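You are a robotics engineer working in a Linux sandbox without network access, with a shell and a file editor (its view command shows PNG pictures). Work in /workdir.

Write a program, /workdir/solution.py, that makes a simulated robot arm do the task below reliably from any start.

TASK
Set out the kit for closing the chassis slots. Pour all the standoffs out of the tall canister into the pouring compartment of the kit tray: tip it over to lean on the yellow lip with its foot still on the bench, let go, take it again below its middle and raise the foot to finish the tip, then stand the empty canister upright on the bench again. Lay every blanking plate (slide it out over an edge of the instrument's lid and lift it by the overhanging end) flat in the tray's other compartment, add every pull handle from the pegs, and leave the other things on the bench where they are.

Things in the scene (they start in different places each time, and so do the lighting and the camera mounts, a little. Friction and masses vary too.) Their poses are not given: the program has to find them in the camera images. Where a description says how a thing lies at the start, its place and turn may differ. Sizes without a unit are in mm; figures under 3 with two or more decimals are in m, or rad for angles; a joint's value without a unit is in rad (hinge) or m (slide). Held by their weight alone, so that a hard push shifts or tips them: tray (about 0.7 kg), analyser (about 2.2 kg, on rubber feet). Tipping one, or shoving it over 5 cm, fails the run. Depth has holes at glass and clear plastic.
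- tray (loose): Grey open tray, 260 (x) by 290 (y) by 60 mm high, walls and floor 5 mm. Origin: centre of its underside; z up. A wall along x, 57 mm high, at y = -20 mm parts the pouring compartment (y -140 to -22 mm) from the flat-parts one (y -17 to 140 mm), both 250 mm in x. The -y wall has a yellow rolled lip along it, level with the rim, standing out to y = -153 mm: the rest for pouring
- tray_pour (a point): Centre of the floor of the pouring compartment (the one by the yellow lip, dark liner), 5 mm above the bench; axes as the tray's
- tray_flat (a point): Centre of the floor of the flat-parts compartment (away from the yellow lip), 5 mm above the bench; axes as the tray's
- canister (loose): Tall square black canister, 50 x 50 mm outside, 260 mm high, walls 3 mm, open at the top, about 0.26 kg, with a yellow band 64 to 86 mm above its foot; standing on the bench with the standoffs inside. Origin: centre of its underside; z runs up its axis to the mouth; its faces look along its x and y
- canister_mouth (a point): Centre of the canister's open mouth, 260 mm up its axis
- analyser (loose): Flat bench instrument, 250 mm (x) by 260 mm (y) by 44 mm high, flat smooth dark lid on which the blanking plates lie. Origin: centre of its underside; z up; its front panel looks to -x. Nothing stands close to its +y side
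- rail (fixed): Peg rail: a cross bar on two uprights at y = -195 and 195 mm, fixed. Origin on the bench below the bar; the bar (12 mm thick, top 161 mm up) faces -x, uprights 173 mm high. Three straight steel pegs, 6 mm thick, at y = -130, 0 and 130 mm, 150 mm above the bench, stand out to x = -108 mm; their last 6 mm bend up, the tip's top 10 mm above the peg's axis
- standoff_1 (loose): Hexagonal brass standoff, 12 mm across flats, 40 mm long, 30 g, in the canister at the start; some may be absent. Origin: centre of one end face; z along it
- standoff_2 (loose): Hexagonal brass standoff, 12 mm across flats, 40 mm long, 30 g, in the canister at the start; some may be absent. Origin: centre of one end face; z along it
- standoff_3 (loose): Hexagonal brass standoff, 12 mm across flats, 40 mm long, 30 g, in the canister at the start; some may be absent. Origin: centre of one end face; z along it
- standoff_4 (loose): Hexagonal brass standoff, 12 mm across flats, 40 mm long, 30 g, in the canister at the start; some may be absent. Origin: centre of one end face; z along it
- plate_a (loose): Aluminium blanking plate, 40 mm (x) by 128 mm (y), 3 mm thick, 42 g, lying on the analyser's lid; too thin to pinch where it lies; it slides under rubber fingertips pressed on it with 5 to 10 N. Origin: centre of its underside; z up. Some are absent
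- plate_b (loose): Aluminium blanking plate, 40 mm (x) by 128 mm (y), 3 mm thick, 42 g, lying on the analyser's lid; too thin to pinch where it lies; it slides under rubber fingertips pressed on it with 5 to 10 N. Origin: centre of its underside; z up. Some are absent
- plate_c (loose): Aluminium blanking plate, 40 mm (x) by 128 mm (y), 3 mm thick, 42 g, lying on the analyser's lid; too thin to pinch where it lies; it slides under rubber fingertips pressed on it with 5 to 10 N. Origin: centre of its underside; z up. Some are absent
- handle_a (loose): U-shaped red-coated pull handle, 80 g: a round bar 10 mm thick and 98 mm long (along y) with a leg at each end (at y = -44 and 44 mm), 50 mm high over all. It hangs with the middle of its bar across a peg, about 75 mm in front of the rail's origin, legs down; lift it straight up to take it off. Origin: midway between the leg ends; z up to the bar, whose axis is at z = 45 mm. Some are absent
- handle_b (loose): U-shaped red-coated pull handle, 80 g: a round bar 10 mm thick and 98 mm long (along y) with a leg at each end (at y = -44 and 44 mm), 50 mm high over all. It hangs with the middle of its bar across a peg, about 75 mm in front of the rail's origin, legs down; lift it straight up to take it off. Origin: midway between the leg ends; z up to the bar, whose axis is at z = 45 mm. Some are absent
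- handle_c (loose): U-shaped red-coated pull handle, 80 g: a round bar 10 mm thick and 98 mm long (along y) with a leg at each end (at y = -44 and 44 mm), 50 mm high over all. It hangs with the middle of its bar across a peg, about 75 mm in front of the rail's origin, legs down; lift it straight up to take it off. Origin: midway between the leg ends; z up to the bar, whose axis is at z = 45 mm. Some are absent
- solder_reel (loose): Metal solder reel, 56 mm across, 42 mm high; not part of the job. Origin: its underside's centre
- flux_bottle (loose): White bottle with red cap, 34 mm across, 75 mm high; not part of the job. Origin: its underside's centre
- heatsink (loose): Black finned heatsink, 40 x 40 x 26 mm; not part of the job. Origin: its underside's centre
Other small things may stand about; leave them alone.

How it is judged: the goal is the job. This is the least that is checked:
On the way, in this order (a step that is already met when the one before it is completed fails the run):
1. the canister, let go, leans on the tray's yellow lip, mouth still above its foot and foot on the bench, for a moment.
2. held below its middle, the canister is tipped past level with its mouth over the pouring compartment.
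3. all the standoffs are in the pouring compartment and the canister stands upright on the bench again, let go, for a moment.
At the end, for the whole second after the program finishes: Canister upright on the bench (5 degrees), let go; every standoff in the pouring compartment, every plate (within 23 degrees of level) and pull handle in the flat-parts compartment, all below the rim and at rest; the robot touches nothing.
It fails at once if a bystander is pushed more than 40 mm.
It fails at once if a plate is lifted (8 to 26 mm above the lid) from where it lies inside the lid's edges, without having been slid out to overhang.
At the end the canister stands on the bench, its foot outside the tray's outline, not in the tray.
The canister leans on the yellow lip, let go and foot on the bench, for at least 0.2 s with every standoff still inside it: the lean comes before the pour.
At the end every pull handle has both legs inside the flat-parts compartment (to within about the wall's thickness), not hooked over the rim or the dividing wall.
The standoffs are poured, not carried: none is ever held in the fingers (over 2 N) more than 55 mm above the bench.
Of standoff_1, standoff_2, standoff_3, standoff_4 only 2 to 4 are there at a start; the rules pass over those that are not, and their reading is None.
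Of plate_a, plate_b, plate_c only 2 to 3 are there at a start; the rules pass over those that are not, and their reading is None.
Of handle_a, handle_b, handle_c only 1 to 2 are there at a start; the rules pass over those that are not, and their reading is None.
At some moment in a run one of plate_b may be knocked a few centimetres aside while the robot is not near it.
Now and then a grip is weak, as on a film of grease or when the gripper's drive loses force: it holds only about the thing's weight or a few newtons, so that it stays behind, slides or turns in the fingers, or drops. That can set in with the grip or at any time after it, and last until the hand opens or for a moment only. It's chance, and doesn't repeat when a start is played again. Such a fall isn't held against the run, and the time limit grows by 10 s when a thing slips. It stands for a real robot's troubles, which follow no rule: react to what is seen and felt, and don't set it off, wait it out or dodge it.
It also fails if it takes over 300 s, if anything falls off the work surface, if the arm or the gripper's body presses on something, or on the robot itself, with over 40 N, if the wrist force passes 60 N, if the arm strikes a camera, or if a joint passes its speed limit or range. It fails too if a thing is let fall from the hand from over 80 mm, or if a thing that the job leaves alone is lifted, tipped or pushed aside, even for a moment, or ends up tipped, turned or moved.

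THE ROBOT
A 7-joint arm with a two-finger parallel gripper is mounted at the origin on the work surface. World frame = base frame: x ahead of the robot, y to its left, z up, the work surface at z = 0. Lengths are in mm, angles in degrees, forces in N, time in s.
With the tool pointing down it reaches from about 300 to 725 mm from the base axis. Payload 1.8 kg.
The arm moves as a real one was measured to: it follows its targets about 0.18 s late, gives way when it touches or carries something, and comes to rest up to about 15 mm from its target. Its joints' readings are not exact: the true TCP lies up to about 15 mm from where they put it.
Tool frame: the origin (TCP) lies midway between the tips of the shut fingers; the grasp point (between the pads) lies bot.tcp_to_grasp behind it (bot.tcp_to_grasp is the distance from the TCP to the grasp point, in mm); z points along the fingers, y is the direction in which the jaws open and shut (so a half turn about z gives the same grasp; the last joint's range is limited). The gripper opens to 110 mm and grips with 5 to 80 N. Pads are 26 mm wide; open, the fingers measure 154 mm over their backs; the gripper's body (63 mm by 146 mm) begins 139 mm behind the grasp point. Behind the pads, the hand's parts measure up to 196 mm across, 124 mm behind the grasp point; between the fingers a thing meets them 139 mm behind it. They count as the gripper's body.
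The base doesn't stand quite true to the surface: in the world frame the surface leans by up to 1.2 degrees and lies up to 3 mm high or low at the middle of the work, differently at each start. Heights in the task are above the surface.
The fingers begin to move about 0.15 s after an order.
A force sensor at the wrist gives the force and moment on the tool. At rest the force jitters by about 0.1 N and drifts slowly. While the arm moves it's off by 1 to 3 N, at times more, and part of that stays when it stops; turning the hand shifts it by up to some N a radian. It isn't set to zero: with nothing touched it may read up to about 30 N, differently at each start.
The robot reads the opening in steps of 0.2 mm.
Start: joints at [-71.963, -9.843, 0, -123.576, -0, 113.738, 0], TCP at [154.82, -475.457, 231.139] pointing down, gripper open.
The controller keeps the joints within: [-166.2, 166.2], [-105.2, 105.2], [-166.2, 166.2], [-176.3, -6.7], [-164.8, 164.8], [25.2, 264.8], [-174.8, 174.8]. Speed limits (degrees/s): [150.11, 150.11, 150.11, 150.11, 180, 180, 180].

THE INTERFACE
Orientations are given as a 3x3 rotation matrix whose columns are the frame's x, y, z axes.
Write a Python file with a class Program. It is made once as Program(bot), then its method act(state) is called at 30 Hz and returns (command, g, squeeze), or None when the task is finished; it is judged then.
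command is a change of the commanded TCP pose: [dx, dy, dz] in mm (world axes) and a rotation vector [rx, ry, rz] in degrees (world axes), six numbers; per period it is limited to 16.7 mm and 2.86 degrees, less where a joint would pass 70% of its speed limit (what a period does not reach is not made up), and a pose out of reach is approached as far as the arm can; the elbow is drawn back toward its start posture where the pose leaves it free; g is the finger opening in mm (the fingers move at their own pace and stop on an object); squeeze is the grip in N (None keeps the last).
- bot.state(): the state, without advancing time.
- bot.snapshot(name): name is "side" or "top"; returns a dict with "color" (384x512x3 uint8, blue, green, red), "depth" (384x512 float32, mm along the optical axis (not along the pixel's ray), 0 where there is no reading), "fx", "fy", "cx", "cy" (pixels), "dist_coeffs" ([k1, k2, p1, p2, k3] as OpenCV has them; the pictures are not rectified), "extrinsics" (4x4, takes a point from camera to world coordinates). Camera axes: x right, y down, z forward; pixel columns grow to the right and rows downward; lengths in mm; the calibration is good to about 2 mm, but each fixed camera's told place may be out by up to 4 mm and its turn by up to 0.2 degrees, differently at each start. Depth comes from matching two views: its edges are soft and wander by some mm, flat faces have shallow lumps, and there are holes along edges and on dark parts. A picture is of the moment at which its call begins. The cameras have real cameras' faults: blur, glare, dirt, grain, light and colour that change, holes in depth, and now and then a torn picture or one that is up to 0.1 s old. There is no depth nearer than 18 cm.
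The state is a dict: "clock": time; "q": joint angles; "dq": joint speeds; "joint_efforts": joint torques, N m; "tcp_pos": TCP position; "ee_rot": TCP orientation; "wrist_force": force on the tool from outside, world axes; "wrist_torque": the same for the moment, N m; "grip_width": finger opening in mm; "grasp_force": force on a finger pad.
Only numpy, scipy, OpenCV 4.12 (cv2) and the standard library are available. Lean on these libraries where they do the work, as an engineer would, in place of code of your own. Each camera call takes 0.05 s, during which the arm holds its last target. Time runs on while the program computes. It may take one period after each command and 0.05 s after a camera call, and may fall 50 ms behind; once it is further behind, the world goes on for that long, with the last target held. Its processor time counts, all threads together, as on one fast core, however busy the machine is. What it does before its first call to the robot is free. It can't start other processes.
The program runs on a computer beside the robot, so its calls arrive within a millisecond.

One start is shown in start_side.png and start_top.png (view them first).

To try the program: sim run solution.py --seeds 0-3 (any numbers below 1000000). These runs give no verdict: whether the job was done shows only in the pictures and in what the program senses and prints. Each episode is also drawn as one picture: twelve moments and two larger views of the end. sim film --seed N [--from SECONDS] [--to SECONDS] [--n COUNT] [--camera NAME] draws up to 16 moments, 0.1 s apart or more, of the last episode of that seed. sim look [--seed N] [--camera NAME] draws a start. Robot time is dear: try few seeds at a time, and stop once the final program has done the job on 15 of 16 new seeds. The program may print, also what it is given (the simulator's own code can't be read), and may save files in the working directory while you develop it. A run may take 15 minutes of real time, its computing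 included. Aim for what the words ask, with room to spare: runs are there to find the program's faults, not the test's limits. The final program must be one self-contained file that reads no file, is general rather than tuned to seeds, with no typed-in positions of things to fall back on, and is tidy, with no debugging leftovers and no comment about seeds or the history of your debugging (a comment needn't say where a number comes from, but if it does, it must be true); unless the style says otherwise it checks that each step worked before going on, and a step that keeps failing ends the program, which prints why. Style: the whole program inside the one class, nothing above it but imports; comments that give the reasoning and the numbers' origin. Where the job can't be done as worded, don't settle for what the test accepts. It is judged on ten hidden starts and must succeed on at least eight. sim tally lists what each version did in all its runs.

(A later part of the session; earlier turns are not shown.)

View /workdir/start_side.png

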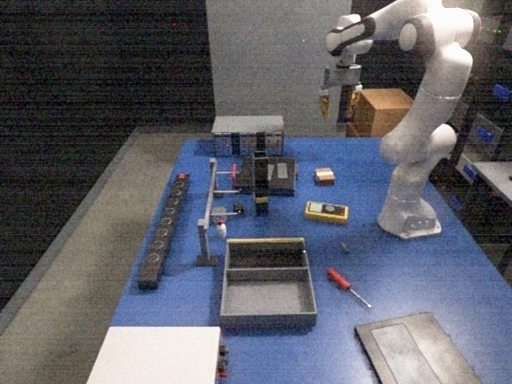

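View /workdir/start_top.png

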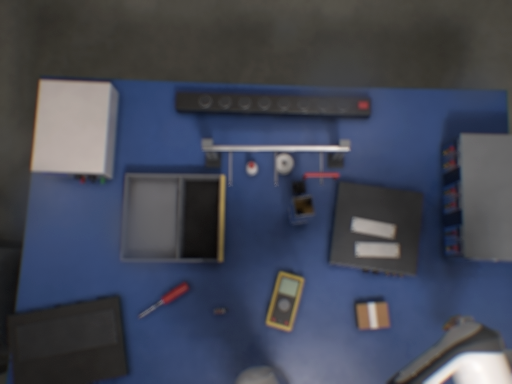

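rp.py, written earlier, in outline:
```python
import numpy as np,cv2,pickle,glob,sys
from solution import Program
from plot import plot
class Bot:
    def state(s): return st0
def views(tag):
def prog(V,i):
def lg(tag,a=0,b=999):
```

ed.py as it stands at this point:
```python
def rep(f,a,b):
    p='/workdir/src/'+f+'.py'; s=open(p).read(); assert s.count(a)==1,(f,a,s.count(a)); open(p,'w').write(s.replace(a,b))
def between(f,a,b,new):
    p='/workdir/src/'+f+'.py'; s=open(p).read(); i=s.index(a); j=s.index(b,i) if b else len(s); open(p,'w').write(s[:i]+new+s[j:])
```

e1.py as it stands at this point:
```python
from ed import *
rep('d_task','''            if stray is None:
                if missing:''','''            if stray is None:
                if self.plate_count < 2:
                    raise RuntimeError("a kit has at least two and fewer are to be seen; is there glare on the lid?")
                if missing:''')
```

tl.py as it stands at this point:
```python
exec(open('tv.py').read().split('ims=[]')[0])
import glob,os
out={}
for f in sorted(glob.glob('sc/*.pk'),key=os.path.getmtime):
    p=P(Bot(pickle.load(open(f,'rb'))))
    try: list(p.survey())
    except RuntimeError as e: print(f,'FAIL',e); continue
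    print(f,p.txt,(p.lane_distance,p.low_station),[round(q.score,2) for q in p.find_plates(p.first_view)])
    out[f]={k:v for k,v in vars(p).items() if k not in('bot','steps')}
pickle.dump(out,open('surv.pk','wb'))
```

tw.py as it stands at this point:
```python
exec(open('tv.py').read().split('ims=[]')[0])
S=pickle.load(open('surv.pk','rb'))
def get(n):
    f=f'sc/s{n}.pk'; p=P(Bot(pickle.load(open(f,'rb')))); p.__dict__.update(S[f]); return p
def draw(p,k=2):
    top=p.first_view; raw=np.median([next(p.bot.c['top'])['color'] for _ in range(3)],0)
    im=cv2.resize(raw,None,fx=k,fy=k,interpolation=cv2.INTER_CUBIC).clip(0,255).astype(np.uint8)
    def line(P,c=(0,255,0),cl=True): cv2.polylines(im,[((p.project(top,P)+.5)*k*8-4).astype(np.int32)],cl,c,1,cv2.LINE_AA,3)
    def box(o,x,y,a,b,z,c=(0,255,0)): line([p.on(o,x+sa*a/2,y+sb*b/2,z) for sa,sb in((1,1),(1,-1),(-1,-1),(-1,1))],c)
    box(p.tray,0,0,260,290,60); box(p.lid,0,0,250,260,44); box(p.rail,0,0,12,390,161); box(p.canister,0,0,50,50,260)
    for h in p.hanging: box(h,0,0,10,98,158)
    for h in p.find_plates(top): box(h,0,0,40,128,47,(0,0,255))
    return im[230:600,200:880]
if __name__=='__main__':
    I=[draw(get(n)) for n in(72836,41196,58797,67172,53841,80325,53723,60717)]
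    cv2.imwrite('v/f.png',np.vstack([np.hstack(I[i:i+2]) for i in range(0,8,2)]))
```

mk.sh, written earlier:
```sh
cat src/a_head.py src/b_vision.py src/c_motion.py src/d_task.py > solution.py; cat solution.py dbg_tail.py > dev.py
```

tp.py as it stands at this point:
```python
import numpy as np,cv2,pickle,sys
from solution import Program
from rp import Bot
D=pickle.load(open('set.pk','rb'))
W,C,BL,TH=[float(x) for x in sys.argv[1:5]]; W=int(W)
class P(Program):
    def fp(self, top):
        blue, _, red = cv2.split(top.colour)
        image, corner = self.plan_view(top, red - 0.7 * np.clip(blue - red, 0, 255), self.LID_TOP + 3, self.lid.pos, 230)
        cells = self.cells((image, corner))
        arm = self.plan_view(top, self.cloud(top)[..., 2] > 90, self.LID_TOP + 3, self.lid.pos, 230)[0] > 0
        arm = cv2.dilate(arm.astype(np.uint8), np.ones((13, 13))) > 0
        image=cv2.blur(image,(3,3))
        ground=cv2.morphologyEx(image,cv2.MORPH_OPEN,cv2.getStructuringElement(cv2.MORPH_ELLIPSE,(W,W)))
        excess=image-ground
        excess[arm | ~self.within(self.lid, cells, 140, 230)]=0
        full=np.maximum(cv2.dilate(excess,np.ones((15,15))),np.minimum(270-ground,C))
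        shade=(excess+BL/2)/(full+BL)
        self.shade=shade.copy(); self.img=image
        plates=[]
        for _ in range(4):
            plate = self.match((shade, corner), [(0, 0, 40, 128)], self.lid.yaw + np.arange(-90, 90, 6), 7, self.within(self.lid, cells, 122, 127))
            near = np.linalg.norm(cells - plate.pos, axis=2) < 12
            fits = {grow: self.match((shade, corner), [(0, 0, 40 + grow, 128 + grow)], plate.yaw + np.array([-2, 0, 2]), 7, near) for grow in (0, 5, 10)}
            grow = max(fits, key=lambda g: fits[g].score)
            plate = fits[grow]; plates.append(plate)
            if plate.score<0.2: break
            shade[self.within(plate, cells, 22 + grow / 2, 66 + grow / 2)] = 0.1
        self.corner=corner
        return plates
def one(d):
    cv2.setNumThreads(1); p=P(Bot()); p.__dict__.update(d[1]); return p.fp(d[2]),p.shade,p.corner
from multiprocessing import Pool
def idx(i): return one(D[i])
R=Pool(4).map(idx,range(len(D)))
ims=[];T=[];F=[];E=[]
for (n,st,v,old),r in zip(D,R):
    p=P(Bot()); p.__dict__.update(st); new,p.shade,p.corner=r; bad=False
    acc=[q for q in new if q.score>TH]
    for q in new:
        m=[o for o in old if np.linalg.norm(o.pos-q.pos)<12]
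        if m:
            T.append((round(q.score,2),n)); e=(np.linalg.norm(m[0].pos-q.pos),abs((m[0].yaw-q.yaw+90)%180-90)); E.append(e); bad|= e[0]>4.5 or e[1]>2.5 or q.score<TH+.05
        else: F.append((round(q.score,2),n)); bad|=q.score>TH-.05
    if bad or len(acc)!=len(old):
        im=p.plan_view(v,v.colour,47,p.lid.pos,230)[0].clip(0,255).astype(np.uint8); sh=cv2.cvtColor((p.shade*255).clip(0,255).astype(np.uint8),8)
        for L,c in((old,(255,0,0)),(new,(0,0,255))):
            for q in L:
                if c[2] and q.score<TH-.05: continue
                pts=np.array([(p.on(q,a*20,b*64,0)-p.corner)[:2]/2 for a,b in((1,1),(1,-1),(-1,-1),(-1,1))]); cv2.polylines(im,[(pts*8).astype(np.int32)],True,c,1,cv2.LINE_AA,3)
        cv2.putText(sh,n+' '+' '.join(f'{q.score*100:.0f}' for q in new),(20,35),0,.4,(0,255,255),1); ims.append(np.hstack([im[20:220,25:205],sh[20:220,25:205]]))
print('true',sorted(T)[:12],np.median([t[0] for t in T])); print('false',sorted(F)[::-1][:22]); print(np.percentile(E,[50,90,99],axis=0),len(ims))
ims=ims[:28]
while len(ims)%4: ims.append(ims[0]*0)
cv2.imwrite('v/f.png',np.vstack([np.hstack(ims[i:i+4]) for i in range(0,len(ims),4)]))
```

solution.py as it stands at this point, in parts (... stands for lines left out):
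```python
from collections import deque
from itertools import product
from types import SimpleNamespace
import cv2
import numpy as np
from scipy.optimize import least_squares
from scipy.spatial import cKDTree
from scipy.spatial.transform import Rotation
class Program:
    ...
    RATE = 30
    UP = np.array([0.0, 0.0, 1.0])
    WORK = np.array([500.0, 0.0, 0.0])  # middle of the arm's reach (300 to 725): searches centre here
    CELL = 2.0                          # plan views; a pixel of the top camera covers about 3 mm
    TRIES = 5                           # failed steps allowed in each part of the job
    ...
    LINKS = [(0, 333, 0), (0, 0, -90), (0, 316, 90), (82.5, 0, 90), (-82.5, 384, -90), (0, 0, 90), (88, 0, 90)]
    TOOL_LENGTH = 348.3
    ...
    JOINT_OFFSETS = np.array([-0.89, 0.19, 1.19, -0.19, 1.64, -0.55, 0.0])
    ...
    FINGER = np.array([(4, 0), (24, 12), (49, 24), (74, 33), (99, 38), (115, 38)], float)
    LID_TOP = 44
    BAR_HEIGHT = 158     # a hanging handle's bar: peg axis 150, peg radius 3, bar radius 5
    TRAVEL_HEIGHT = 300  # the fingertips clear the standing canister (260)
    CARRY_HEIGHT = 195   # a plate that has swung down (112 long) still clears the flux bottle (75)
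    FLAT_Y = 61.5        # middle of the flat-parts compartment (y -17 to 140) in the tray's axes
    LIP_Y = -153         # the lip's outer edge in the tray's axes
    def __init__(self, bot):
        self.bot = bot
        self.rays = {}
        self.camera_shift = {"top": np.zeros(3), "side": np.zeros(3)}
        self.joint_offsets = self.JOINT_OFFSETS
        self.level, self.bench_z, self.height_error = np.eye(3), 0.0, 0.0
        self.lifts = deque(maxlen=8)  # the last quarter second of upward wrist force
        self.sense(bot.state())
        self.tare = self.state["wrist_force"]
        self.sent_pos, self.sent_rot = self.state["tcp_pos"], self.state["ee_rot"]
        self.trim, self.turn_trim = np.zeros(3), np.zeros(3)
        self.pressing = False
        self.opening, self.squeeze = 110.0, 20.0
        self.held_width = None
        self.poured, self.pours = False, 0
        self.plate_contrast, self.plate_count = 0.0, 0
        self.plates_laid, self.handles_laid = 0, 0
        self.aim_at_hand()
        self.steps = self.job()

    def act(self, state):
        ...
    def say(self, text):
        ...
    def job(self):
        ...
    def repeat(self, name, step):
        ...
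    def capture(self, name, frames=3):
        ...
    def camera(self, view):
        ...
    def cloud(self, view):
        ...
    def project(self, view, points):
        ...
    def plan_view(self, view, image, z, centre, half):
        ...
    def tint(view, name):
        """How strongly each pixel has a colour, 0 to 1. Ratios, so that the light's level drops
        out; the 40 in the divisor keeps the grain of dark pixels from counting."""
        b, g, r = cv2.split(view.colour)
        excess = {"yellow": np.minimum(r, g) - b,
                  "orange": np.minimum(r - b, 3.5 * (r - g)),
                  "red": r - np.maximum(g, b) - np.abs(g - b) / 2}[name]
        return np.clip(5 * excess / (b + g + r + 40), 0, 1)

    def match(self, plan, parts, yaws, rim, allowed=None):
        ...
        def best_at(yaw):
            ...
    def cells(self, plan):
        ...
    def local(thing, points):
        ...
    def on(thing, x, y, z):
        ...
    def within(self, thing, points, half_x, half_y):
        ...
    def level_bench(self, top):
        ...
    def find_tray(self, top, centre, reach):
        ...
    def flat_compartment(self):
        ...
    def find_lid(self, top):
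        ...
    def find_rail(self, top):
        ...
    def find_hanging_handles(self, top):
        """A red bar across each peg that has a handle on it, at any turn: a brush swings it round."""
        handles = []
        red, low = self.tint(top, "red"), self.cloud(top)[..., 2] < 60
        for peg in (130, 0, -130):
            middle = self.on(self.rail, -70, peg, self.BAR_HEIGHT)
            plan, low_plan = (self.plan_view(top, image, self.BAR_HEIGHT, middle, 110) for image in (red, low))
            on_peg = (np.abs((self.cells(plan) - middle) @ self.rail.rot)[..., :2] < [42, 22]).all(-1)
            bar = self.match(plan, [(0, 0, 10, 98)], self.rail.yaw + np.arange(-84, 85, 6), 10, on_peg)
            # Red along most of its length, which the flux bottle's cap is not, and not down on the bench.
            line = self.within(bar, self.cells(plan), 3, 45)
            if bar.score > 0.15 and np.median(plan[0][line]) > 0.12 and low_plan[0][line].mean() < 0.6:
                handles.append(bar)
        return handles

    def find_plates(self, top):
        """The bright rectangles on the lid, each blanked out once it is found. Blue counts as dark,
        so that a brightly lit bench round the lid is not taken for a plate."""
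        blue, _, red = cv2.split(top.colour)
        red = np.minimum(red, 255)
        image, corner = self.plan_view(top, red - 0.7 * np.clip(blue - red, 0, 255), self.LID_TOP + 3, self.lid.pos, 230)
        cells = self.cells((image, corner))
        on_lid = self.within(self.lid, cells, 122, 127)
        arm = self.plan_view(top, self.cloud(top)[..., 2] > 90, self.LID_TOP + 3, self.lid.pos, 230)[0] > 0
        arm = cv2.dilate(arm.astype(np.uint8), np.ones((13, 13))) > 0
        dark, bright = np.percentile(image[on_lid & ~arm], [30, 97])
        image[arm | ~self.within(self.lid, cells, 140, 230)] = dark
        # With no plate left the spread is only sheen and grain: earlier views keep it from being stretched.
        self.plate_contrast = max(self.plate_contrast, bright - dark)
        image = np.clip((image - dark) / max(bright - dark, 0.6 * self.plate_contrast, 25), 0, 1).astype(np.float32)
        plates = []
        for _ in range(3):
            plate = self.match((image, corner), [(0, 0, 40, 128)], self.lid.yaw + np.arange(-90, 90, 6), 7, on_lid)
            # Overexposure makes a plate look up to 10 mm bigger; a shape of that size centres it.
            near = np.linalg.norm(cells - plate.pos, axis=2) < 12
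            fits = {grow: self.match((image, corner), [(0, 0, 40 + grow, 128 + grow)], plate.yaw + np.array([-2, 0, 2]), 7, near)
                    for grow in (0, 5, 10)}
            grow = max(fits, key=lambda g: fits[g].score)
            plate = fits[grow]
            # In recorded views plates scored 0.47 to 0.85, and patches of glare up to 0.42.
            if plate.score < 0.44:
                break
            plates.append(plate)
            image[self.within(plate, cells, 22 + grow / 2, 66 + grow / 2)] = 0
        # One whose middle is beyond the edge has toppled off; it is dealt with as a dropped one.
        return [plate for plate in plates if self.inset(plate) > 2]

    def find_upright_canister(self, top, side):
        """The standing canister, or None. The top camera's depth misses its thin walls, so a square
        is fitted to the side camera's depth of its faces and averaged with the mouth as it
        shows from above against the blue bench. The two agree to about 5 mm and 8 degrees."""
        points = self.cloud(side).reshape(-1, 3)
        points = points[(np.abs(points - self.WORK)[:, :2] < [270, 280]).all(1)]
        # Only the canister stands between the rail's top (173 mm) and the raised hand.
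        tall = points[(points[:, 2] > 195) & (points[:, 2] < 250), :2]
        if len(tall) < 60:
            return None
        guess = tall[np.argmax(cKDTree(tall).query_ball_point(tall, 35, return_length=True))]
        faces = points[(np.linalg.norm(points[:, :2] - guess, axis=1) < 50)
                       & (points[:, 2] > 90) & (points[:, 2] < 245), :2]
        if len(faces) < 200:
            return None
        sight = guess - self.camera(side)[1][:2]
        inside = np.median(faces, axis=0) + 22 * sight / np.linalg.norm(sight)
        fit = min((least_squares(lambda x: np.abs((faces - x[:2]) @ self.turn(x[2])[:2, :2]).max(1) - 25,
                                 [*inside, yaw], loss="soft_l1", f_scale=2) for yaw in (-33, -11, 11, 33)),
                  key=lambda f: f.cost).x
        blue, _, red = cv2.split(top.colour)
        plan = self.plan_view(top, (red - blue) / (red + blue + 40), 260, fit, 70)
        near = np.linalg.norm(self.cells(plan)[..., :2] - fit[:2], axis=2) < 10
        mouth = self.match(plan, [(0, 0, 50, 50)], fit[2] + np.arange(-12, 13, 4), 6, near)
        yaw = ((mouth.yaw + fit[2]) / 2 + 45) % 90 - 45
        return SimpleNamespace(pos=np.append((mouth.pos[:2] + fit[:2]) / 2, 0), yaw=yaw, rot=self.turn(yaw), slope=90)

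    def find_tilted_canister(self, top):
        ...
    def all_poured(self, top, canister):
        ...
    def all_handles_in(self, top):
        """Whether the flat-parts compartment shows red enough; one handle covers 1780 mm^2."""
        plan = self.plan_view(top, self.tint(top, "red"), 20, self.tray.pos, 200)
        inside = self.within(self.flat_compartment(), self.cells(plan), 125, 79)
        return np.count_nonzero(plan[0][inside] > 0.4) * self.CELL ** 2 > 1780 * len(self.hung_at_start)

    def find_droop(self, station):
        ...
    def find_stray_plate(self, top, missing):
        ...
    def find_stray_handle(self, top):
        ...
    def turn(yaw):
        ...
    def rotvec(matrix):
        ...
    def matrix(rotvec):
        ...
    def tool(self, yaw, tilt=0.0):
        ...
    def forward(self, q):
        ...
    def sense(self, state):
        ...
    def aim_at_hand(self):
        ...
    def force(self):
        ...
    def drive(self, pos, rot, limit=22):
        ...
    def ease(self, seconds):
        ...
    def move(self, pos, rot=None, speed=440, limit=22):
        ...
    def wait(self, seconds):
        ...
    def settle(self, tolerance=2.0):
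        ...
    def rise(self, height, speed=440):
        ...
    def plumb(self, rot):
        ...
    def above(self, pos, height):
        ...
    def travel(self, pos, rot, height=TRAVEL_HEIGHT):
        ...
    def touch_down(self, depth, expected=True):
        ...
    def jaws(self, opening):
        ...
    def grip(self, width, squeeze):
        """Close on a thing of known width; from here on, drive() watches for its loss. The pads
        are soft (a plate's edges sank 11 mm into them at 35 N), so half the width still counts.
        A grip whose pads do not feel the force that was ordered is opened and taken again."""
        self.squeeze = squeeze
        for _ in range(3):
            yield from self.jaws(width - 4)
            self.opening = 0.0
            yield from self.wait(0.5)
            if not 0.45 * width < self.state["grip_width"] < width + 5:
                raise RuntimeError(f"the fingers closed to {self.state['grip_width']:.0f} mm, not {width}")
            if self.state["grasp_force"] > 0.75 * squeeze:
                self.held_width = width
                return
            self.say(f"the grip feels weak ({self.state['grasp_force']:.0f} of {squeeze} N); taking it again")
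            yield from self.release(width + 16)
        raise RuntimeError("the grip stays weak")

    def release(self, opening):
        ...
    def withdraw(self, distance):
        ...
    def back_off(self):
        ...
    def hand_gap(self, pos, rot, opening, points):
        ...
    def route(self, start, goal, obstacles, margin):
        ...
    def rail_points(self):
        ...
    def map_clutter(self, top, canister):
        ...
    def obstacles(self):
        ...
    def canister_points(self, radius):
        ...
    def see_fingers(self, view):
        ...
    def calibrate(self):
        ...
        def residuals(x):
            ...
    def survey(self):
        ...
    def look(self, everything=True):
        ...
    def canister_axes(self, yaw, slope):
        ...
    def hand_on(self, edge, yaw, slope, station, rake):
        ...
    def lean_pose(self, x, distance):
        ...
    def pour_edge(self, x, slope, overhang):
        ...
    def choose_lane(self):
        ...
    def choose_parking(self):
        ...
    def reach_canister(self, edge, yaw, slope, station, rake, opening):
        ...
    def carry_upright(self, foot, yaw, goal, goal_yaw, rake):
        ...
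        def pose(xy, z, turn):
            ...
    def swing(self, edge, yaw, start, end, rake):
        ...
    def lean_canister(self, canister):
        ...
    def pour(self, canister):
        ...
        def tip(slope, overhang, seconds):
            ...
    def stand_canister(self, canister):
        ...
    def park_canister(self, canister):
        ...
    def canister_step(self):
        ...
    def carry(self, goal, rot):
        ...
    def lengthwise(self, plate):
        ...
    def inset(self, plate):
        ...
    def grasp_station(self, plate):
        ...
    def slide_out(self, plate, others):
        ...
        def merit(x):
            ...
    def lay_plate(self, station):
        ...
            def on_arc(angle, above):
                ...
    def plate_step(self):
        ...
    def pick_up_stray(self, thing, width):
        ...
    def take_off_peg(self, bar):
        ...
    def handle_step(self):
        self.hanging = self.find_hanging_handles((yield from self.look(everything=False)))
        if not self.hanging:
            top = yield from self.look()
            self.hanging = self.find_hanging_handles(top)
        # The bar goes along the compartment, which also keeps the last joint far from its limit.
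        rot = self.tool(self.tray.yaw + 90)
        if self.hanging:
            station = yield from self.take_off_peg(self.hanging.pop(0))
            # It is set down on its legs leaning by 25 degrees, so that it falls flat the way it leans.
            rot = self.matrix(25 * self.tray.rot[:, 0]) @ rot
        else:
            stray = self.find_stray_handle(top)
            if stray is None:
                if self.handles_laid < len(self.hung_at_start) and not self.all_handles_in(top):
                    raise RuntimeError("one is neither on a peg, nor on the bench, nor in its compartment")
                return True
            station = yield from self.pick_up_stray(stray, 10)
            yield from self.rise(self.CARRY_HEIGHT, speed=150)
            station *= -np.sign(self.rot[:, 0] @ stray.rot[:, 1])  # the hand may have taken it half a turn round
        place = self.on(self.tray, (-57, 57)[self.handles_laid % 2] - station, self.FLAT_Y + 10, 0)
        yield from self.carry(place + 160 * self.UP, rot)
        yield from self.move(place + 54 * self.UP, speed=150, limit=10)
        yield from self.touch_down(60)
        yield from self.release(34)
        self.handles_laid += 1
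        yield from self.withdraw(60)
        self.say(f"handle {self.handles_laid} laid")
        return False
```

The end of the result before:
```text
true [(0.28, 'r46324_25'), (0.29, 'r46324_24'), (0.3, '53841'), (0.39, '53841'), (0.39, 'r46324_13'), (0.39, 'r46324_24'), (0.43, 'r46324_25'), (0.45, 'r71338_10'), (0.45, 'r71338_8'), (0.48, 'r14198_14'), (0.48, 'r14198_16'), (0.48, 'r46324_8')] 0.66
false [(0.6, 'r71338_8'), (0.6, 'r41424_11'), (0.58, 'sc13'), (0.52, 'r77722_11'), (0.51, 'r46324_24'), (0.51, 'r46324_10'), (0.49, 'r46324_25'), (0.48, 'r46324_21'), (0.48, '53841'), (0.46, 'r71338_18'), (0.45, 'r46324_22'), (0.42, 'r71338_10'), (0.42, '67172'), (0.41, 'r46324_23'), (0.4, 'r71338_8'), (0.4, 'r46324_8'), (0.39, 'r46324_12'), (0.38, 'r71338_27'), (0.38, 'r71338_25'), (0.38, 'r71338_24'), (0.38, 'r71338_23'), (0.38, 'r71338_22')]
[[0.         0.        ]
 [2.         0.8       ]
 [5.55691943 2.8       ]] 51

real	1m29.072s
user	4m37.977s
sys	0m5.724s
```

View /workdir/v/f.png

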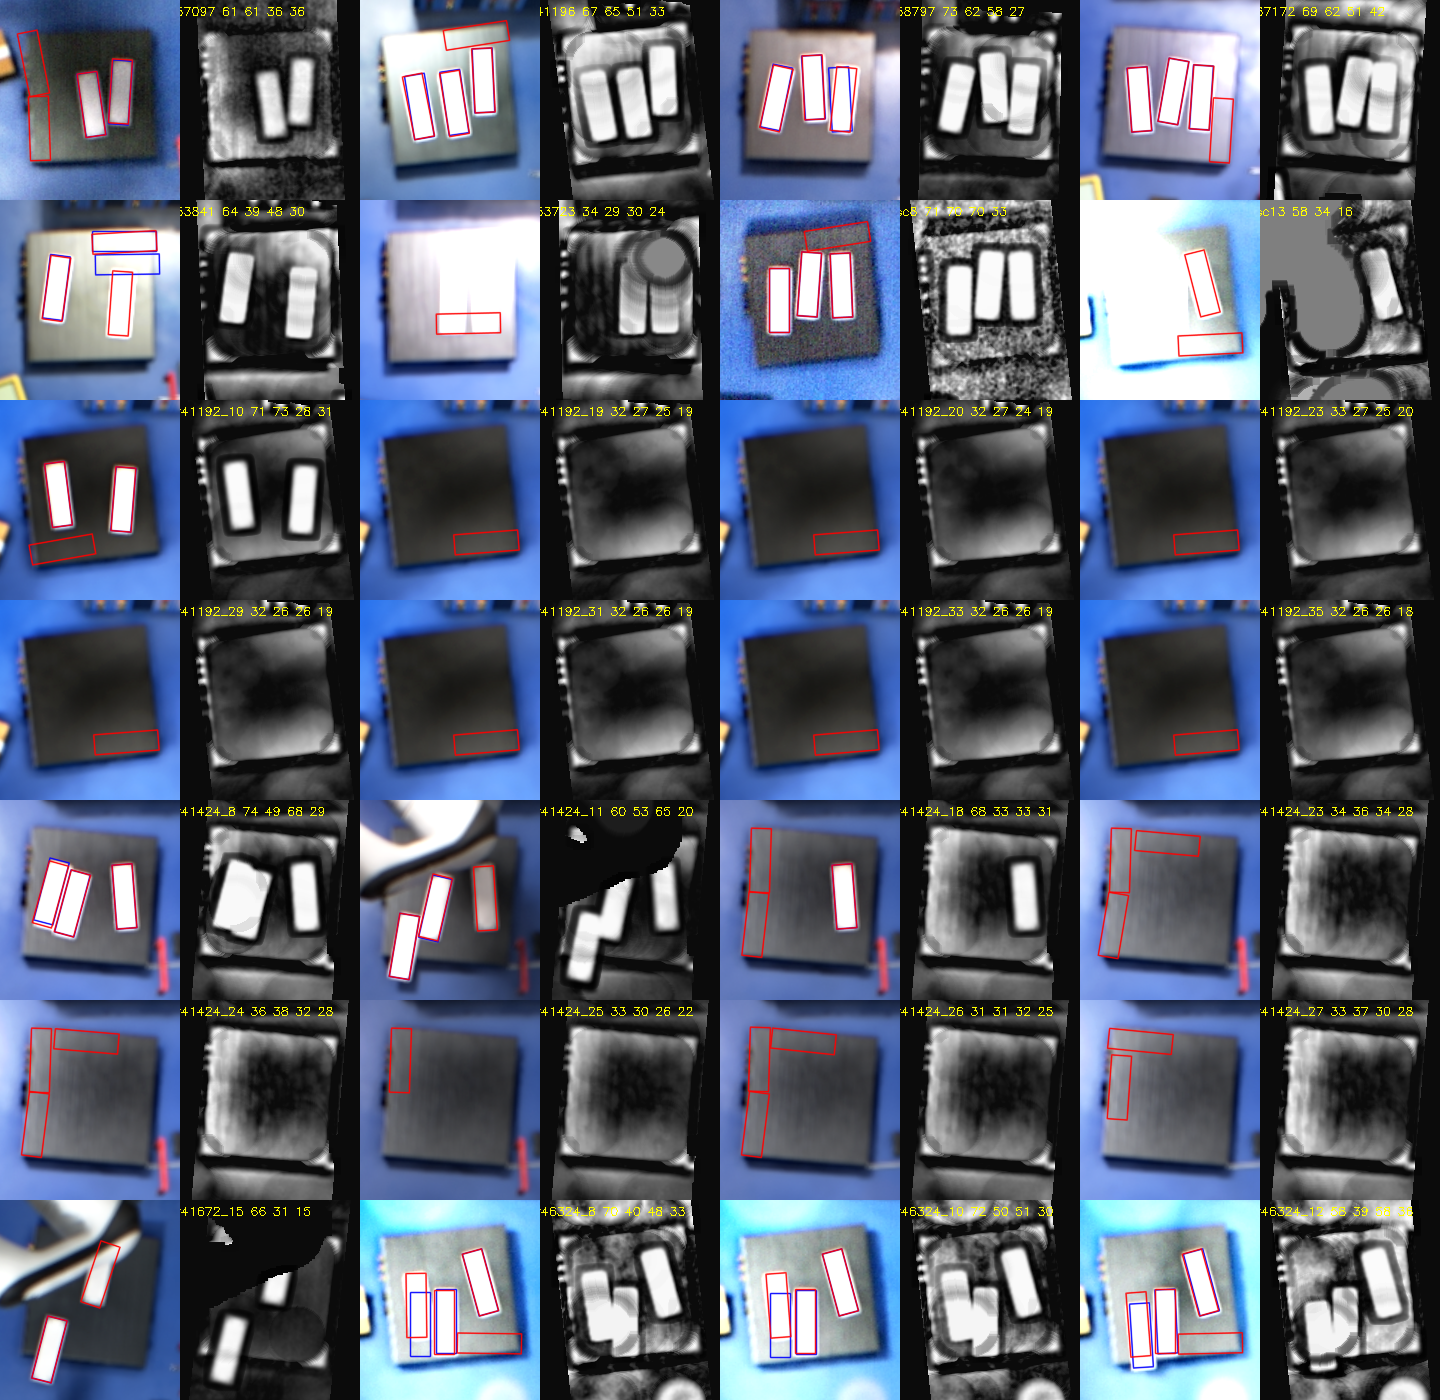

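```bash
cd /workdir; python3 - <<'E'
s=open('tp.py').read()
a=s.index("        image=cv2.blur(image"); b=s.index("        self.shade=")
s=s[:a]+'''        image=cv2.blur(image,(3,3))
        disc=cv2.getStructuringElement(cv2.MORPH_ELLIPSE,(W,W))
        beyond=self.within(self.lid, cells, 140, 230) & (self.local(self.lid, cells)[..., 1] > 136)
        shade=np.full_like(image,0.3)
        for region in (self.within(self.lid, cells, 119, 124), beyond):
            core=cv2.erode(region.astype(np.uint8),np.ones((25,25)))>0
            region=region&~arm
            ground=cv2.dilate(np.where(core,cv2.erode(np.where(region,image,999),disc),-999),disc)
            excess=np.where(region,image-ground,0)
            full=np.maximum(cv2.dilate(excess,np.ones((15,15))),np.clip(270-ground,0,C))
            shade[region]=((excess+BL/2)/(full+BL))[region]
'''+s[b:]
s=s.replace("np.arange(-90, 90, 6)","np.arange(-54, 55, 6)").replace("for _ in range(4)","for _ in range(3)")
open('tp.py','w').write(s)
E
time OMP_NUM_THREADS=1 python3 tp.py 55 70 6 0.33
```

View /workdir/v/f.png

```text
true [(0.04, 'r69620_18'), (0.05, 'r69620_14'), (0.38, 'r46324_13'), (0.44, 'r14198_17'), (0.45, 'r71338_10'), (0.45, 'r71338_8'), (0.47, 'r41424_11'), (0.48, 'r14198_14'), (0.48, 'r14198_16'), (0.48, 'r71338_14'), (0.49, 'r46324_10'), (0.49, 'r46324_12')] 0.66
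false [(0.58, 'sc13'), (0.58, 'r41424_11'), (0.53, 'r46324_21'), (0.53, 'r46324_10'), (0.52, '53841'), (0.48, 'r77722_11'), (0.48, 'r46324_8'), (0.46, 'r46324_25'), (0.46, 'r46324_24'), (0.45, 'r46324_23'), (0.41, 'r46324_22'), (0.4, '53723'), (0.34, 'r46324_13'), (0.31, 'r46324_24'), (0.3, 'r41424_27'), (0.29, 'r71732_15'), (0.28, 'r41424_24'), (0.27, 'r46324_25'), (0.26, 'r41672_15'), (0.25, 'r46324_23'), (0.25, 'r46324_22'), (0.25, '57097')]
[[0.         0.        ]
 [2.         0.8       ]
 [6.32455532 2.8       ]] 25

real	0m44.991s
user	2m40.818s
sys	0m3.167s
```

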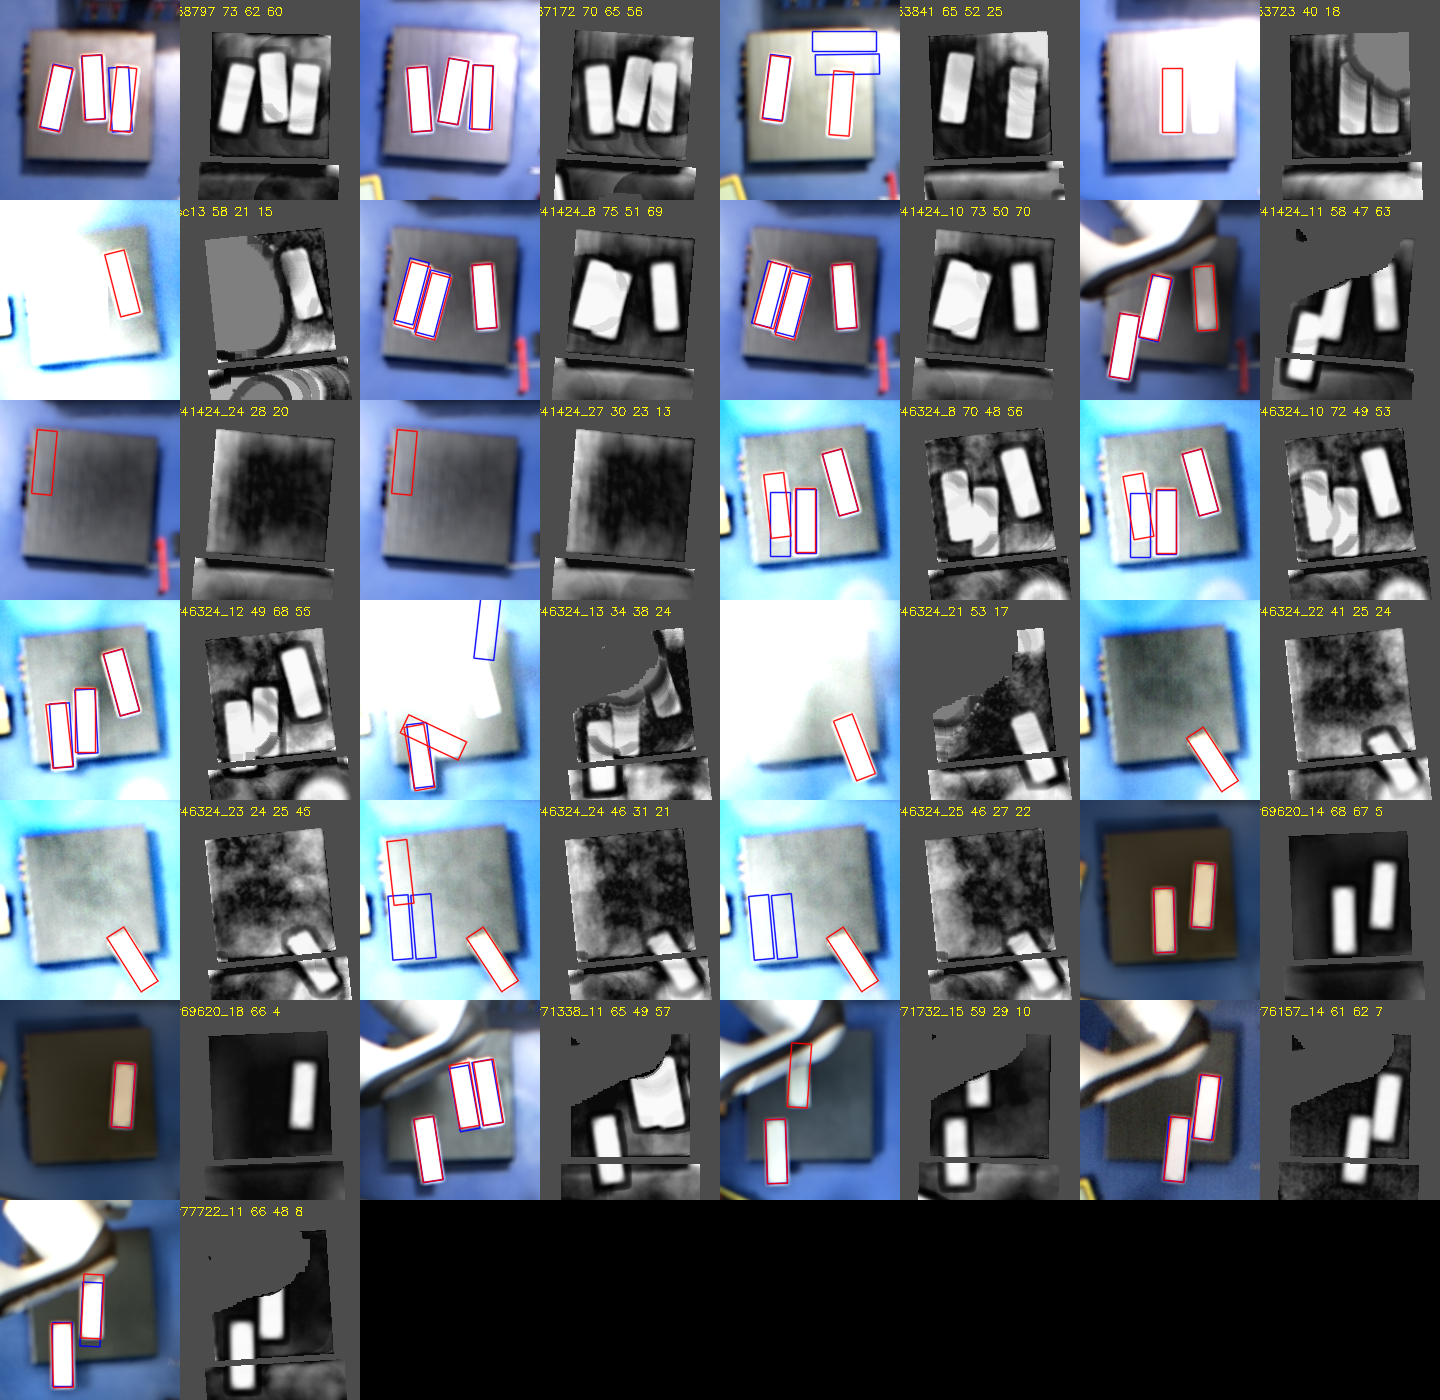

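```bash
cd /workdir; sed -i "s/\[(0, 0, 40, 128)\], self.lid.yaw/[(0, 0, 45, 133)], self.lid.yaw/; /if plate.score<0.2: break/d" tp.py; time OMP_NUM_THREADS=1 python3 tp.py 61 80 4 0.35
cat > tr.py <<'E'
import numpy as np,cv2,pickle
from solution import Program
from rp import Bot
D=[d for d in pickle.load(open('set.pk','rb')) if d[0][0]!='r' or d[0].endswith('_8')]
for K in(None,0.25,0.0):
  class P(Program):
    def tint(s,v,n):
        if K is None: return Program.tint(v,n)
        b,g,r=cv2.split(v.colour); return np.clip(5*(r-g-np.maximum((g-b)/2,K*(b-g)))/(b+g+r+40),0,1)
  T=[];F=[]
  for n,st,top,_ in D:
    s=P(Bot()); s.__dict__.update(st); red=s.tint(top,'red')
    for peg in (130,0,-130):
        middle = s.on(s.rail, -70, peg, 158); plan=s.plan_view(top,red,158,middle,110)
        on_peg = (np.abs((s.cells(plan) - middle) @ s.rail.rot)[..., :2] < [42, 22]).all(-1)
        bar = s.match(plan, [(0, 0, 10, 98)], s.rail.yaw + np.arange(-84, 85, 12), 10, on_peg)
        m=np.median(plan[0][s.within(bar, s.cells(plan), 3, 45)]); (T if m>.1 and bar.score>.1 else F).append((round(bar.score,2),round(float(m),2),n))
  print(K,len(T),sorted(T)[:6],'\n   ',sorted(F)[::-1][:5],sorted(F,key=lambda f:-f[1])[:3])
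E
python3 tr.py
```

View /workdir/v/f.png

```text
true [(0.04, 'r69620_18'), (0.04, 'r69620_18'), (0.04, 'r76675_14'), (0.05, 'r69620_14'), (0.45, 'r71338_10'), (0.45, 'r71338_8'), (0.46, 'r14198_17'), (0.48, 'r14198_14'), (0.48, 'r14198_16'), (0.48, 'r46324_12'), (0.48, 'r71338_14'), (0.49, 'r46324_10')] 0.66
false [(0.61, 'sc13'), (0.59, 'r41424_11'), (0.54, 'r46324_10'), (0.53, 'r46324_21'), (0.52, '53841'), (0.49, 'r77722_11'), (0.45, 'r46324_8'), (0.45, 'r46324_24'), (0.44, 'r46324_25'), (0.42, '53723'), (0.4, 'r46324_23'), (0.4, 'r46324_22'), (0.32, 'r46324_13'), (0.3, 'r46324_24'), (0.29, 'r71732_15'), (0.27, 'r41672_15'), (0.27, 'r41424_27'), (0.27, '53841'), (0.25, 'r46324_25'), (0.25, 'r46324_24'), (0.25, 'r46324_23'), (0.25, '57097')]
[[0.         0.        ]
 [2.         1.2       ]
 [5.55691943 3.084     ]] 22
None 70 [(0.1, 0.1, '46221'), (0.14, 0.12, '46386'), (0.14, 0.3, '61288'), (0.15, 0.14, '53841'), (0.18, 0.31, 'r46324_8'), (0.32, 0.45, 'sc5')] 
    [(0.15, 0.06, 'sc10'), (0.15, 0.0, '32408'), (0.14, 0.02, '73298'), (0.14, 0.0, 'sc11'), (0.13, 0.01, 'sc6')] [(0.09, 0.13, '70820'), (0.06, 0.08, '73298'), (0.07, 0.07, '80325')]
0.25 73 [(0.11, 0.11, '46221'), (0.14, 0.13, '46386'), (0.14, 0.3, '61288'), (0.15, 0.15, '53841'), (0.17, 0.18, 'sc10'), (0.43, 0.61, 'r46324_8')] 
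    [(0.15, 0.0, '32408'), (0.14, 0.0, 'sc11'), (0.14, 0.0, '73298'), (0.14, 0.0, '70137'), (0.14, 0.0, '67172')] [(0.09, 0.13, '70820'), (0.06, 0.12, '61288'), (0.07, 0.11, '73298')]
0.0 72 [(0.14, 0.14, '46386'), (0.15, 0.3, '61288'), (0.16, 0.15, '53841'), (0.18, 0.19, 'sc10'), (0.47, 0.65, 'r46324_8'), (0.49, 1.0, 'sc6')] 
    [(0.15, 0.0, 'sc11'), (0.15, 0.0, '70137'), (0.15, 0.0, '32408'), (0.14, 0.09, '25346'), (0.14, 0.06, 'sc6')] [(0.09, 0.13, '70820'), (0.09, 0.13, '73298'), (0.05, 0.12, '61288')]

real	1m5.223s
user	3m50.694s
sys	0m3.109s
```

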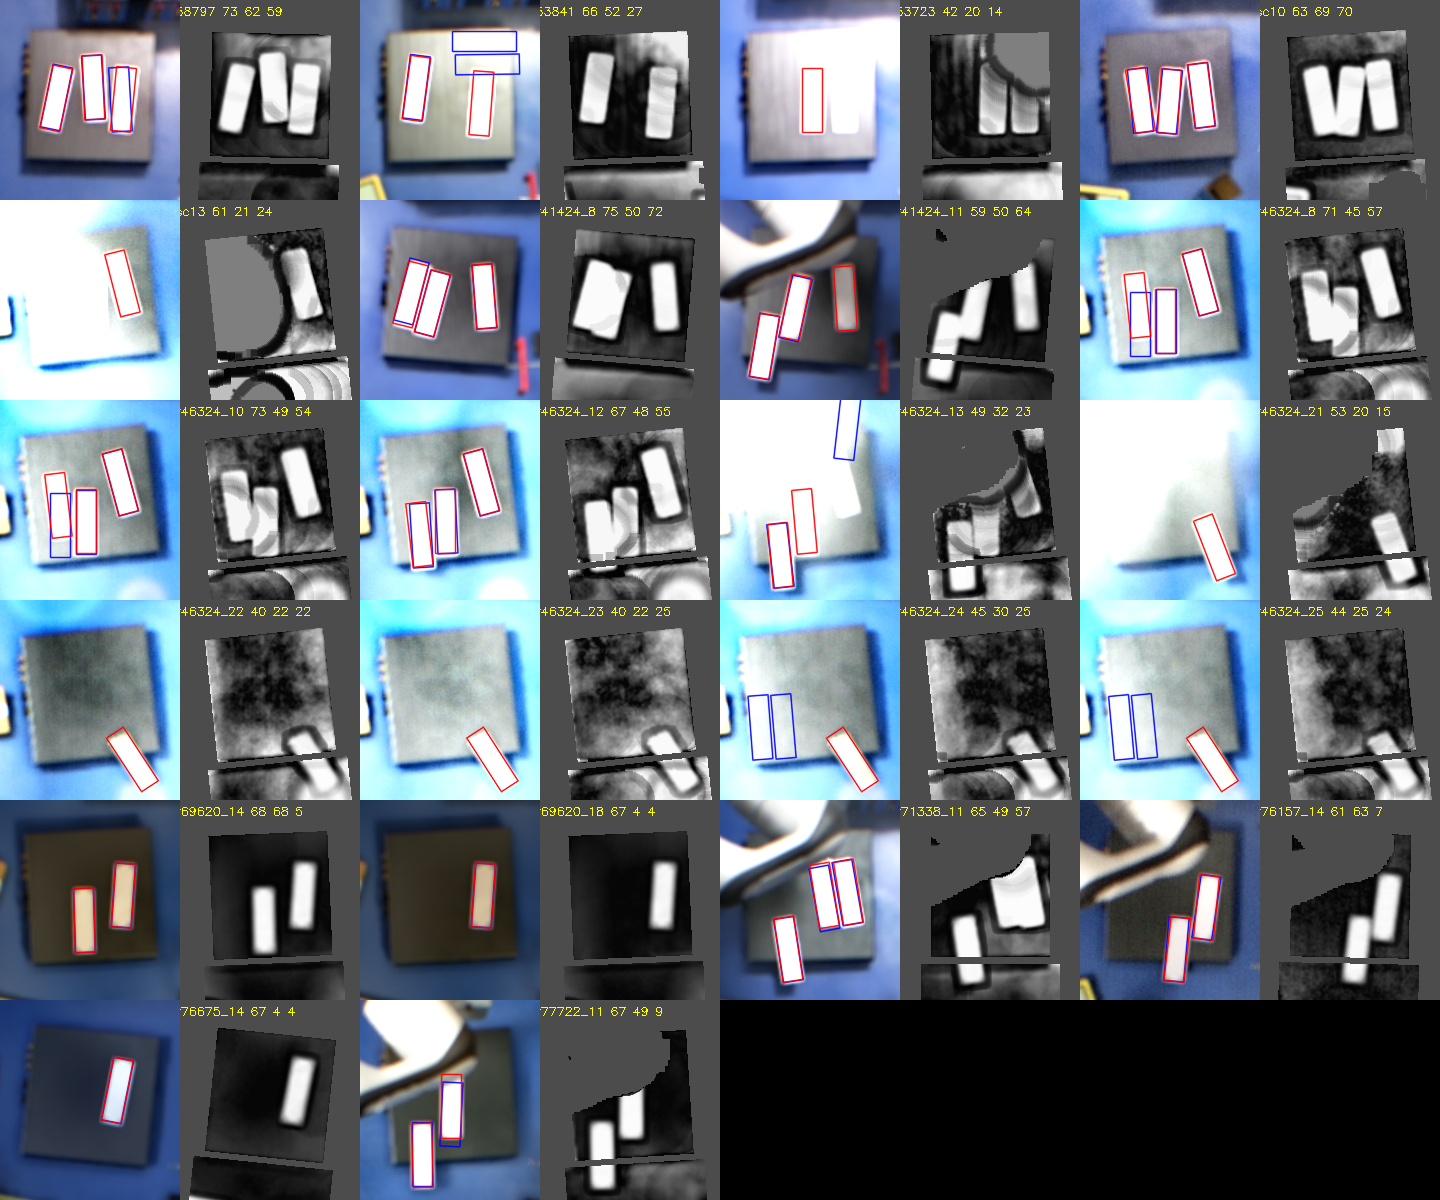

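```bash
cd /workdir; cat > e1.py <<'E'
from ed import *
between('b_vision','    def find_plates','    def find_upright_canister','''    def plate_shade(self, top):
        """A plan view of the lid and of the strip beyond its +y edge, 1 on a plate and 0 off it.
        A lamp can light the lid nearly white, so brightness is measured from the local ground:
        what is left after an opening with a 120 mm disc, wider than two plates side by side.
        Blue counts as dark, so that a plate stands out from a brightly lit bench."""
        blue, _, red = cv2.split(top.colour)
        (image, corner), (arm, _) = (self.plan_view(top, layer, self.LID_TOP + 3, self.lid.pos, 230) for layer in
                                     (red - 0.7 * np.clip(blue - red, 0, 255), self.cloud(top)[..., 2] > 90))
        image, cells = cv2.blur(image, (3, 3)), self.cells((image, corner))
        in_sight = cv2.dilate(arm, np.ones((13, 13))) == 0
        disc = cv2.getStructuringElement(cv2.MORPH_ELLIPSE, (61, 61))
        beyond = self.within(self.lid, cells, 140, 230) & (self.local(self.lid, cells)[..., 1] > 136)
        shade = np.full_like(image, 0.3)  # what cannot be seen counts neither for a plate nor against
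        for region in (self.within(self.lid, cells, 119, 124), beyond):
            core = cv2.erode(region.astype(np.uint8), np.ones((25, 25))) > 0
            region &= in_sight
            ground = cv2.dilate(np.where(core, cv2.erode(np.where(region, image, 999), disc), -999), disc)
            excess = np.where(region, image - ground, 0)
            # A plate is 80 levels above its ground at least, or else at full white (270).
            full = np.maximum(cv2.dilate(excess, np.ones((15, 15))), np.clip(270 - ground, 0, 80))
            shade[region] = ((excess + 2) / (full + 4))[region]
        return shade, corner

    def find_plates(self, top):
        """The bright rectangles on the lid, each blanked out once it is found."""
        plan = self.plate_shade(top)
        cells, plates = self.cells(plan), []
        for _ in range(3):
            plate = self.match(plan, [(0, 0, 45, 133)], self.lid.yaw + np.arange(-54, 55, 6), 7,
                               self.within(self.lid, cells, 122, 127))
            # Overexposure makes a plate look up to 10 mm bigger; a shape of that size centres it.
            near = np.linalg.norm(cells - plate.pos, axis=2) < 12
            fits = {grow: self.match(plan, [(0, 0, 40 + grow, 128 + grow)], plate.yaw + np.array([-2, 0, 2]), 7, near)
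                    for grow in (0, 5, 10)}
            grow = max(fits, key=lambda g: fits[g].score)
            plates.append(fits[grow])
            plan[0][self.within(fits[grow], cells, 22 + grow / 2, 66 + grow / 2)] = 0.1
        # In about 200 recorded views plates in sight scored 0.40 or more, and sheen up to 0.30.
        # One whose middle is beyond the edge has toppled off; it is dealt with as a dropped one.
        return [plate for plate in plates if plate.score > 0.35 and self.inset(plate) > 2]

''')
rep('b_vision','''"red": r - np.maximum(g, b) - np.abs(g - b) / 2}[name]''','''"red": r - g - np.maximum((g - b) / 2, (b - g) / 4)}[name]''')
rep('b_vision','''out; the 40 in the divisor keeps the grain of dark pixels from counting."""''','''out; the 40 in the divisor keeps the grain of dark pixels from counting. Red takes in
        pink, which is how it looks through a bluish haze."""''')
rep('b_vision','''            # Red along most of its length, which the flux bottle's cap is not, and not down on the bench.
            line = self.within(bar, self.cells(plan), 3, 45)
            if bar.score > 0.15 and np.median(plan[0][line]) > 0.12 and low_plan[0][line].mean() < 0.6:''','''            # In recorded views handles scored 0.43 or more, and the flux bottle's cap up to 0.17.
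            # One that the depth shows down on the bench has fallen.
            if bar.score > 0.28 and low_plan[0][self.within(bar, self.cells(plan), 3, 45)].mean() < 0.6:''')
rep('a_head','''        self.plate_contrast, self.plate_count = 0.0, 0
        self.plates_laid, self.handles_laid = 0, 0''','''        self.plate_count, self.plates_laid, self.handles_laid = 0, 0, 0''')
rep('d_task','''                if self.handles_laid < len(self.hung_at_start) and''','''                if self.handles_laid < max(len(self.hung_at_start), 1) and''')
rep('b_vision','''1780 * len(self.hung_at_start)''','''1780 * max(len(self.hung_at_start), 1)''')
E
python3 e1.py && sh mk.sh; python3 tl.py | cut -c1-12,50-
cat > t2.py <<'E'
from tw import *
import rp,os,time
for tag in sorted(os.listdir('runs')):
    V=rp.views(tag); i=len(V)-1
    while V[i][1].name!='top': i-=1
    q=rp.prog(V,i); r=q.find_stray_handle(V[i][1]); t=time.process_time(); q.find_plates(V[i][1]); print(tag,r and (r.pos.round(),round(r.score,2)),q.all_handles_in(V[i][1]),len(q.find_hanging_handles(V[i][1])),round(time.process_time()-t,2))
p=get(60717)
print(p.tray.pos,p.tray.yaw,p.rail.pos,p.rail.yaw)
R=p.rail_points(); pegs=R[:29+66]; H=R[29+66:]
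for x in(-90,-80,-70,20,30,40):
  for st in(55,75,95):
    edge,slope=p.lean_pose(x,165); o=[]
    xo,yo,_=p.local(p.tray,p.clutter).T
    for pts in(p.clutter,pegs,H):
        o.append([round(p.hand_gap(*p.hand_on(e,p.tray.yaw,s,st,90),68,pts)) for e,s in((edge,slope),(p.pour_edge(x,10,70),10),(p.pour_edge(x,0,70),0),(p.pour_edge(x,-30,55),-30))])
    print(x,st,round(np.max([abs(xo-x)-25,-153-165-50-yo,yo+50],axis=0).min()),o)
print(p.local(p.tray,np.array([p.on(p.rail,-108,y,0) for y in(130,0,-130)])).round(), [p.local(p.tray,np.array([p.on(h,0,y,0) for y in(-49,49)])).round() for h in p.hanging])
E
python3 t2.py
```

```text
sc/s60717.pk2 mm of room; found 3 plates and 2 handles;  (165, 75) [0.67, 0.65, 0.67]
sc/s72836.pk 35 mm of room; found 2 plates and 1 handles;  (165, 75) [0.69, 0.61]
sc/s70820.pk 35 mm of room; found 2 plates and 1 handles;  (165, 75) [0.65, 0.65]
sc/s25346.pk6 mm of room; found 3 plates and 1 handles;  (165, 75) [0.69, 0.69, 0.68]
sc/s57097.pk2 mm of room; found 2 plates and 2 handles;  (165, 75) [0.62, 0.63]
sc/s70137.pk0 mm of room; found 2 plates and 1 handles;  (165, 75) [0.66, 0.66]
sc/s41196.pk8 mm of room; found 3 plates and 1 handles;  (165, 75) [0.69, 0.66, 0.55]
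sc/s58797.pk 35 mm of room; found 3 plates and 2 handles;  (165, 75) [0.73, 0.62, 0.59]
sc/s73298.pk0 mm of room; found 3 plates and 1 handles;  (165, 75) [0.65, 0.66, 0.66]
sc/s32408.pk0 mm of room; found 3 plates and 1 handles;  (165, 75) [0.65, 0.64, 0.63]
sc/s75356.pk 30 mm of room; found 3 plates and 1 handles;  (165, 75) [0.68, 0.66, 0.66]
sc/s46221.pk 32 mm of room; found 2 plates and 1 handles;  (165, 75) [0.68, 0.7]
sc/s67172.pk 31 mm of room; found 3 plates and 2 handles;  (165, 75) [0.7, 0.65, 0.54]
sc/s47782.pk7 mm of room; found 2 plates and 2 handles;  (165, 75) [0.65, 0.65]
sc/s50777.pk6 mm of room; found 3 plates and 1 handles;  (165, 75) [0.65, 0.66, 0.65]
sc/s23456.pk3 mm of room; found 2 plates and 1 handles;  (165, 75) [0.71, 0.7]
sc/s53841.pk 38 mm of room; found 2 plates and 2 handles;  (165, 75) [0.66, 0.52]
sc/s61288.pk 37 mm of room; found 2 plates and 1 handles;  (165, 75) [0.65, 0.65]
sc/s55193.pk7 mm of room; found 2 plates and 1 handles;  (165, 75) [0.7, 0.66]
sc/s42648.pk 34 mm of room; found 2 plates and 2 handles;  (165, 75) [0.66, 0.68]
sc/s66116.pk 33 mm of room; found 3 plates and 2 handles;  (165, 75) [0.75, 0.73, 0.71]
sc/s80325.pk 39 mm of room; found 3 plates and 2 handles;  (165, 75) [0.64, 0.61, 0.65]
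sc/s46386.pk 33 mm of room; found 3 plates and 2 handles;  (165, 75) [0.72, 0.72, 0.72]
sc/s66290.pk6 mm of room; found 3 plates and 1 handles;  (165, 75) [0.71, 0.68, 0.67]
sc/s53723.pk4 mm of room; found 1 plates and 1 handles;  (165, 75) [0.42]
r14198 None True 0 1.59
r41192 None True 0 1.74
r41424 None True 0 1.64
Traceback (most recent call last):
  File "/workdir/t2.py", line 6, in <module>
    q=rp.prog(V,i); r=q.find_stray_handle(V[i][1]); t=time.process_time(); q.find_plates(V[i][1]); print(tag,r and (r.pos.round(),round(r.score,2)),q.all_handles_in(V[i][1]),len(q.find_hanging_handles(V[i][1])),round(time.process_time()-t,2))
                      ~~~~~~~~~~~~~~~~~~~^^^^^^^^^
  File "/workdir/solution.py", line 438, in find_stray_handle
    for bar in self.hung_at_start:
               ^^^^^^^^^^^^^^^^^^
AttributeError: 'Program' object has no attribute 'hung_at_start'
```

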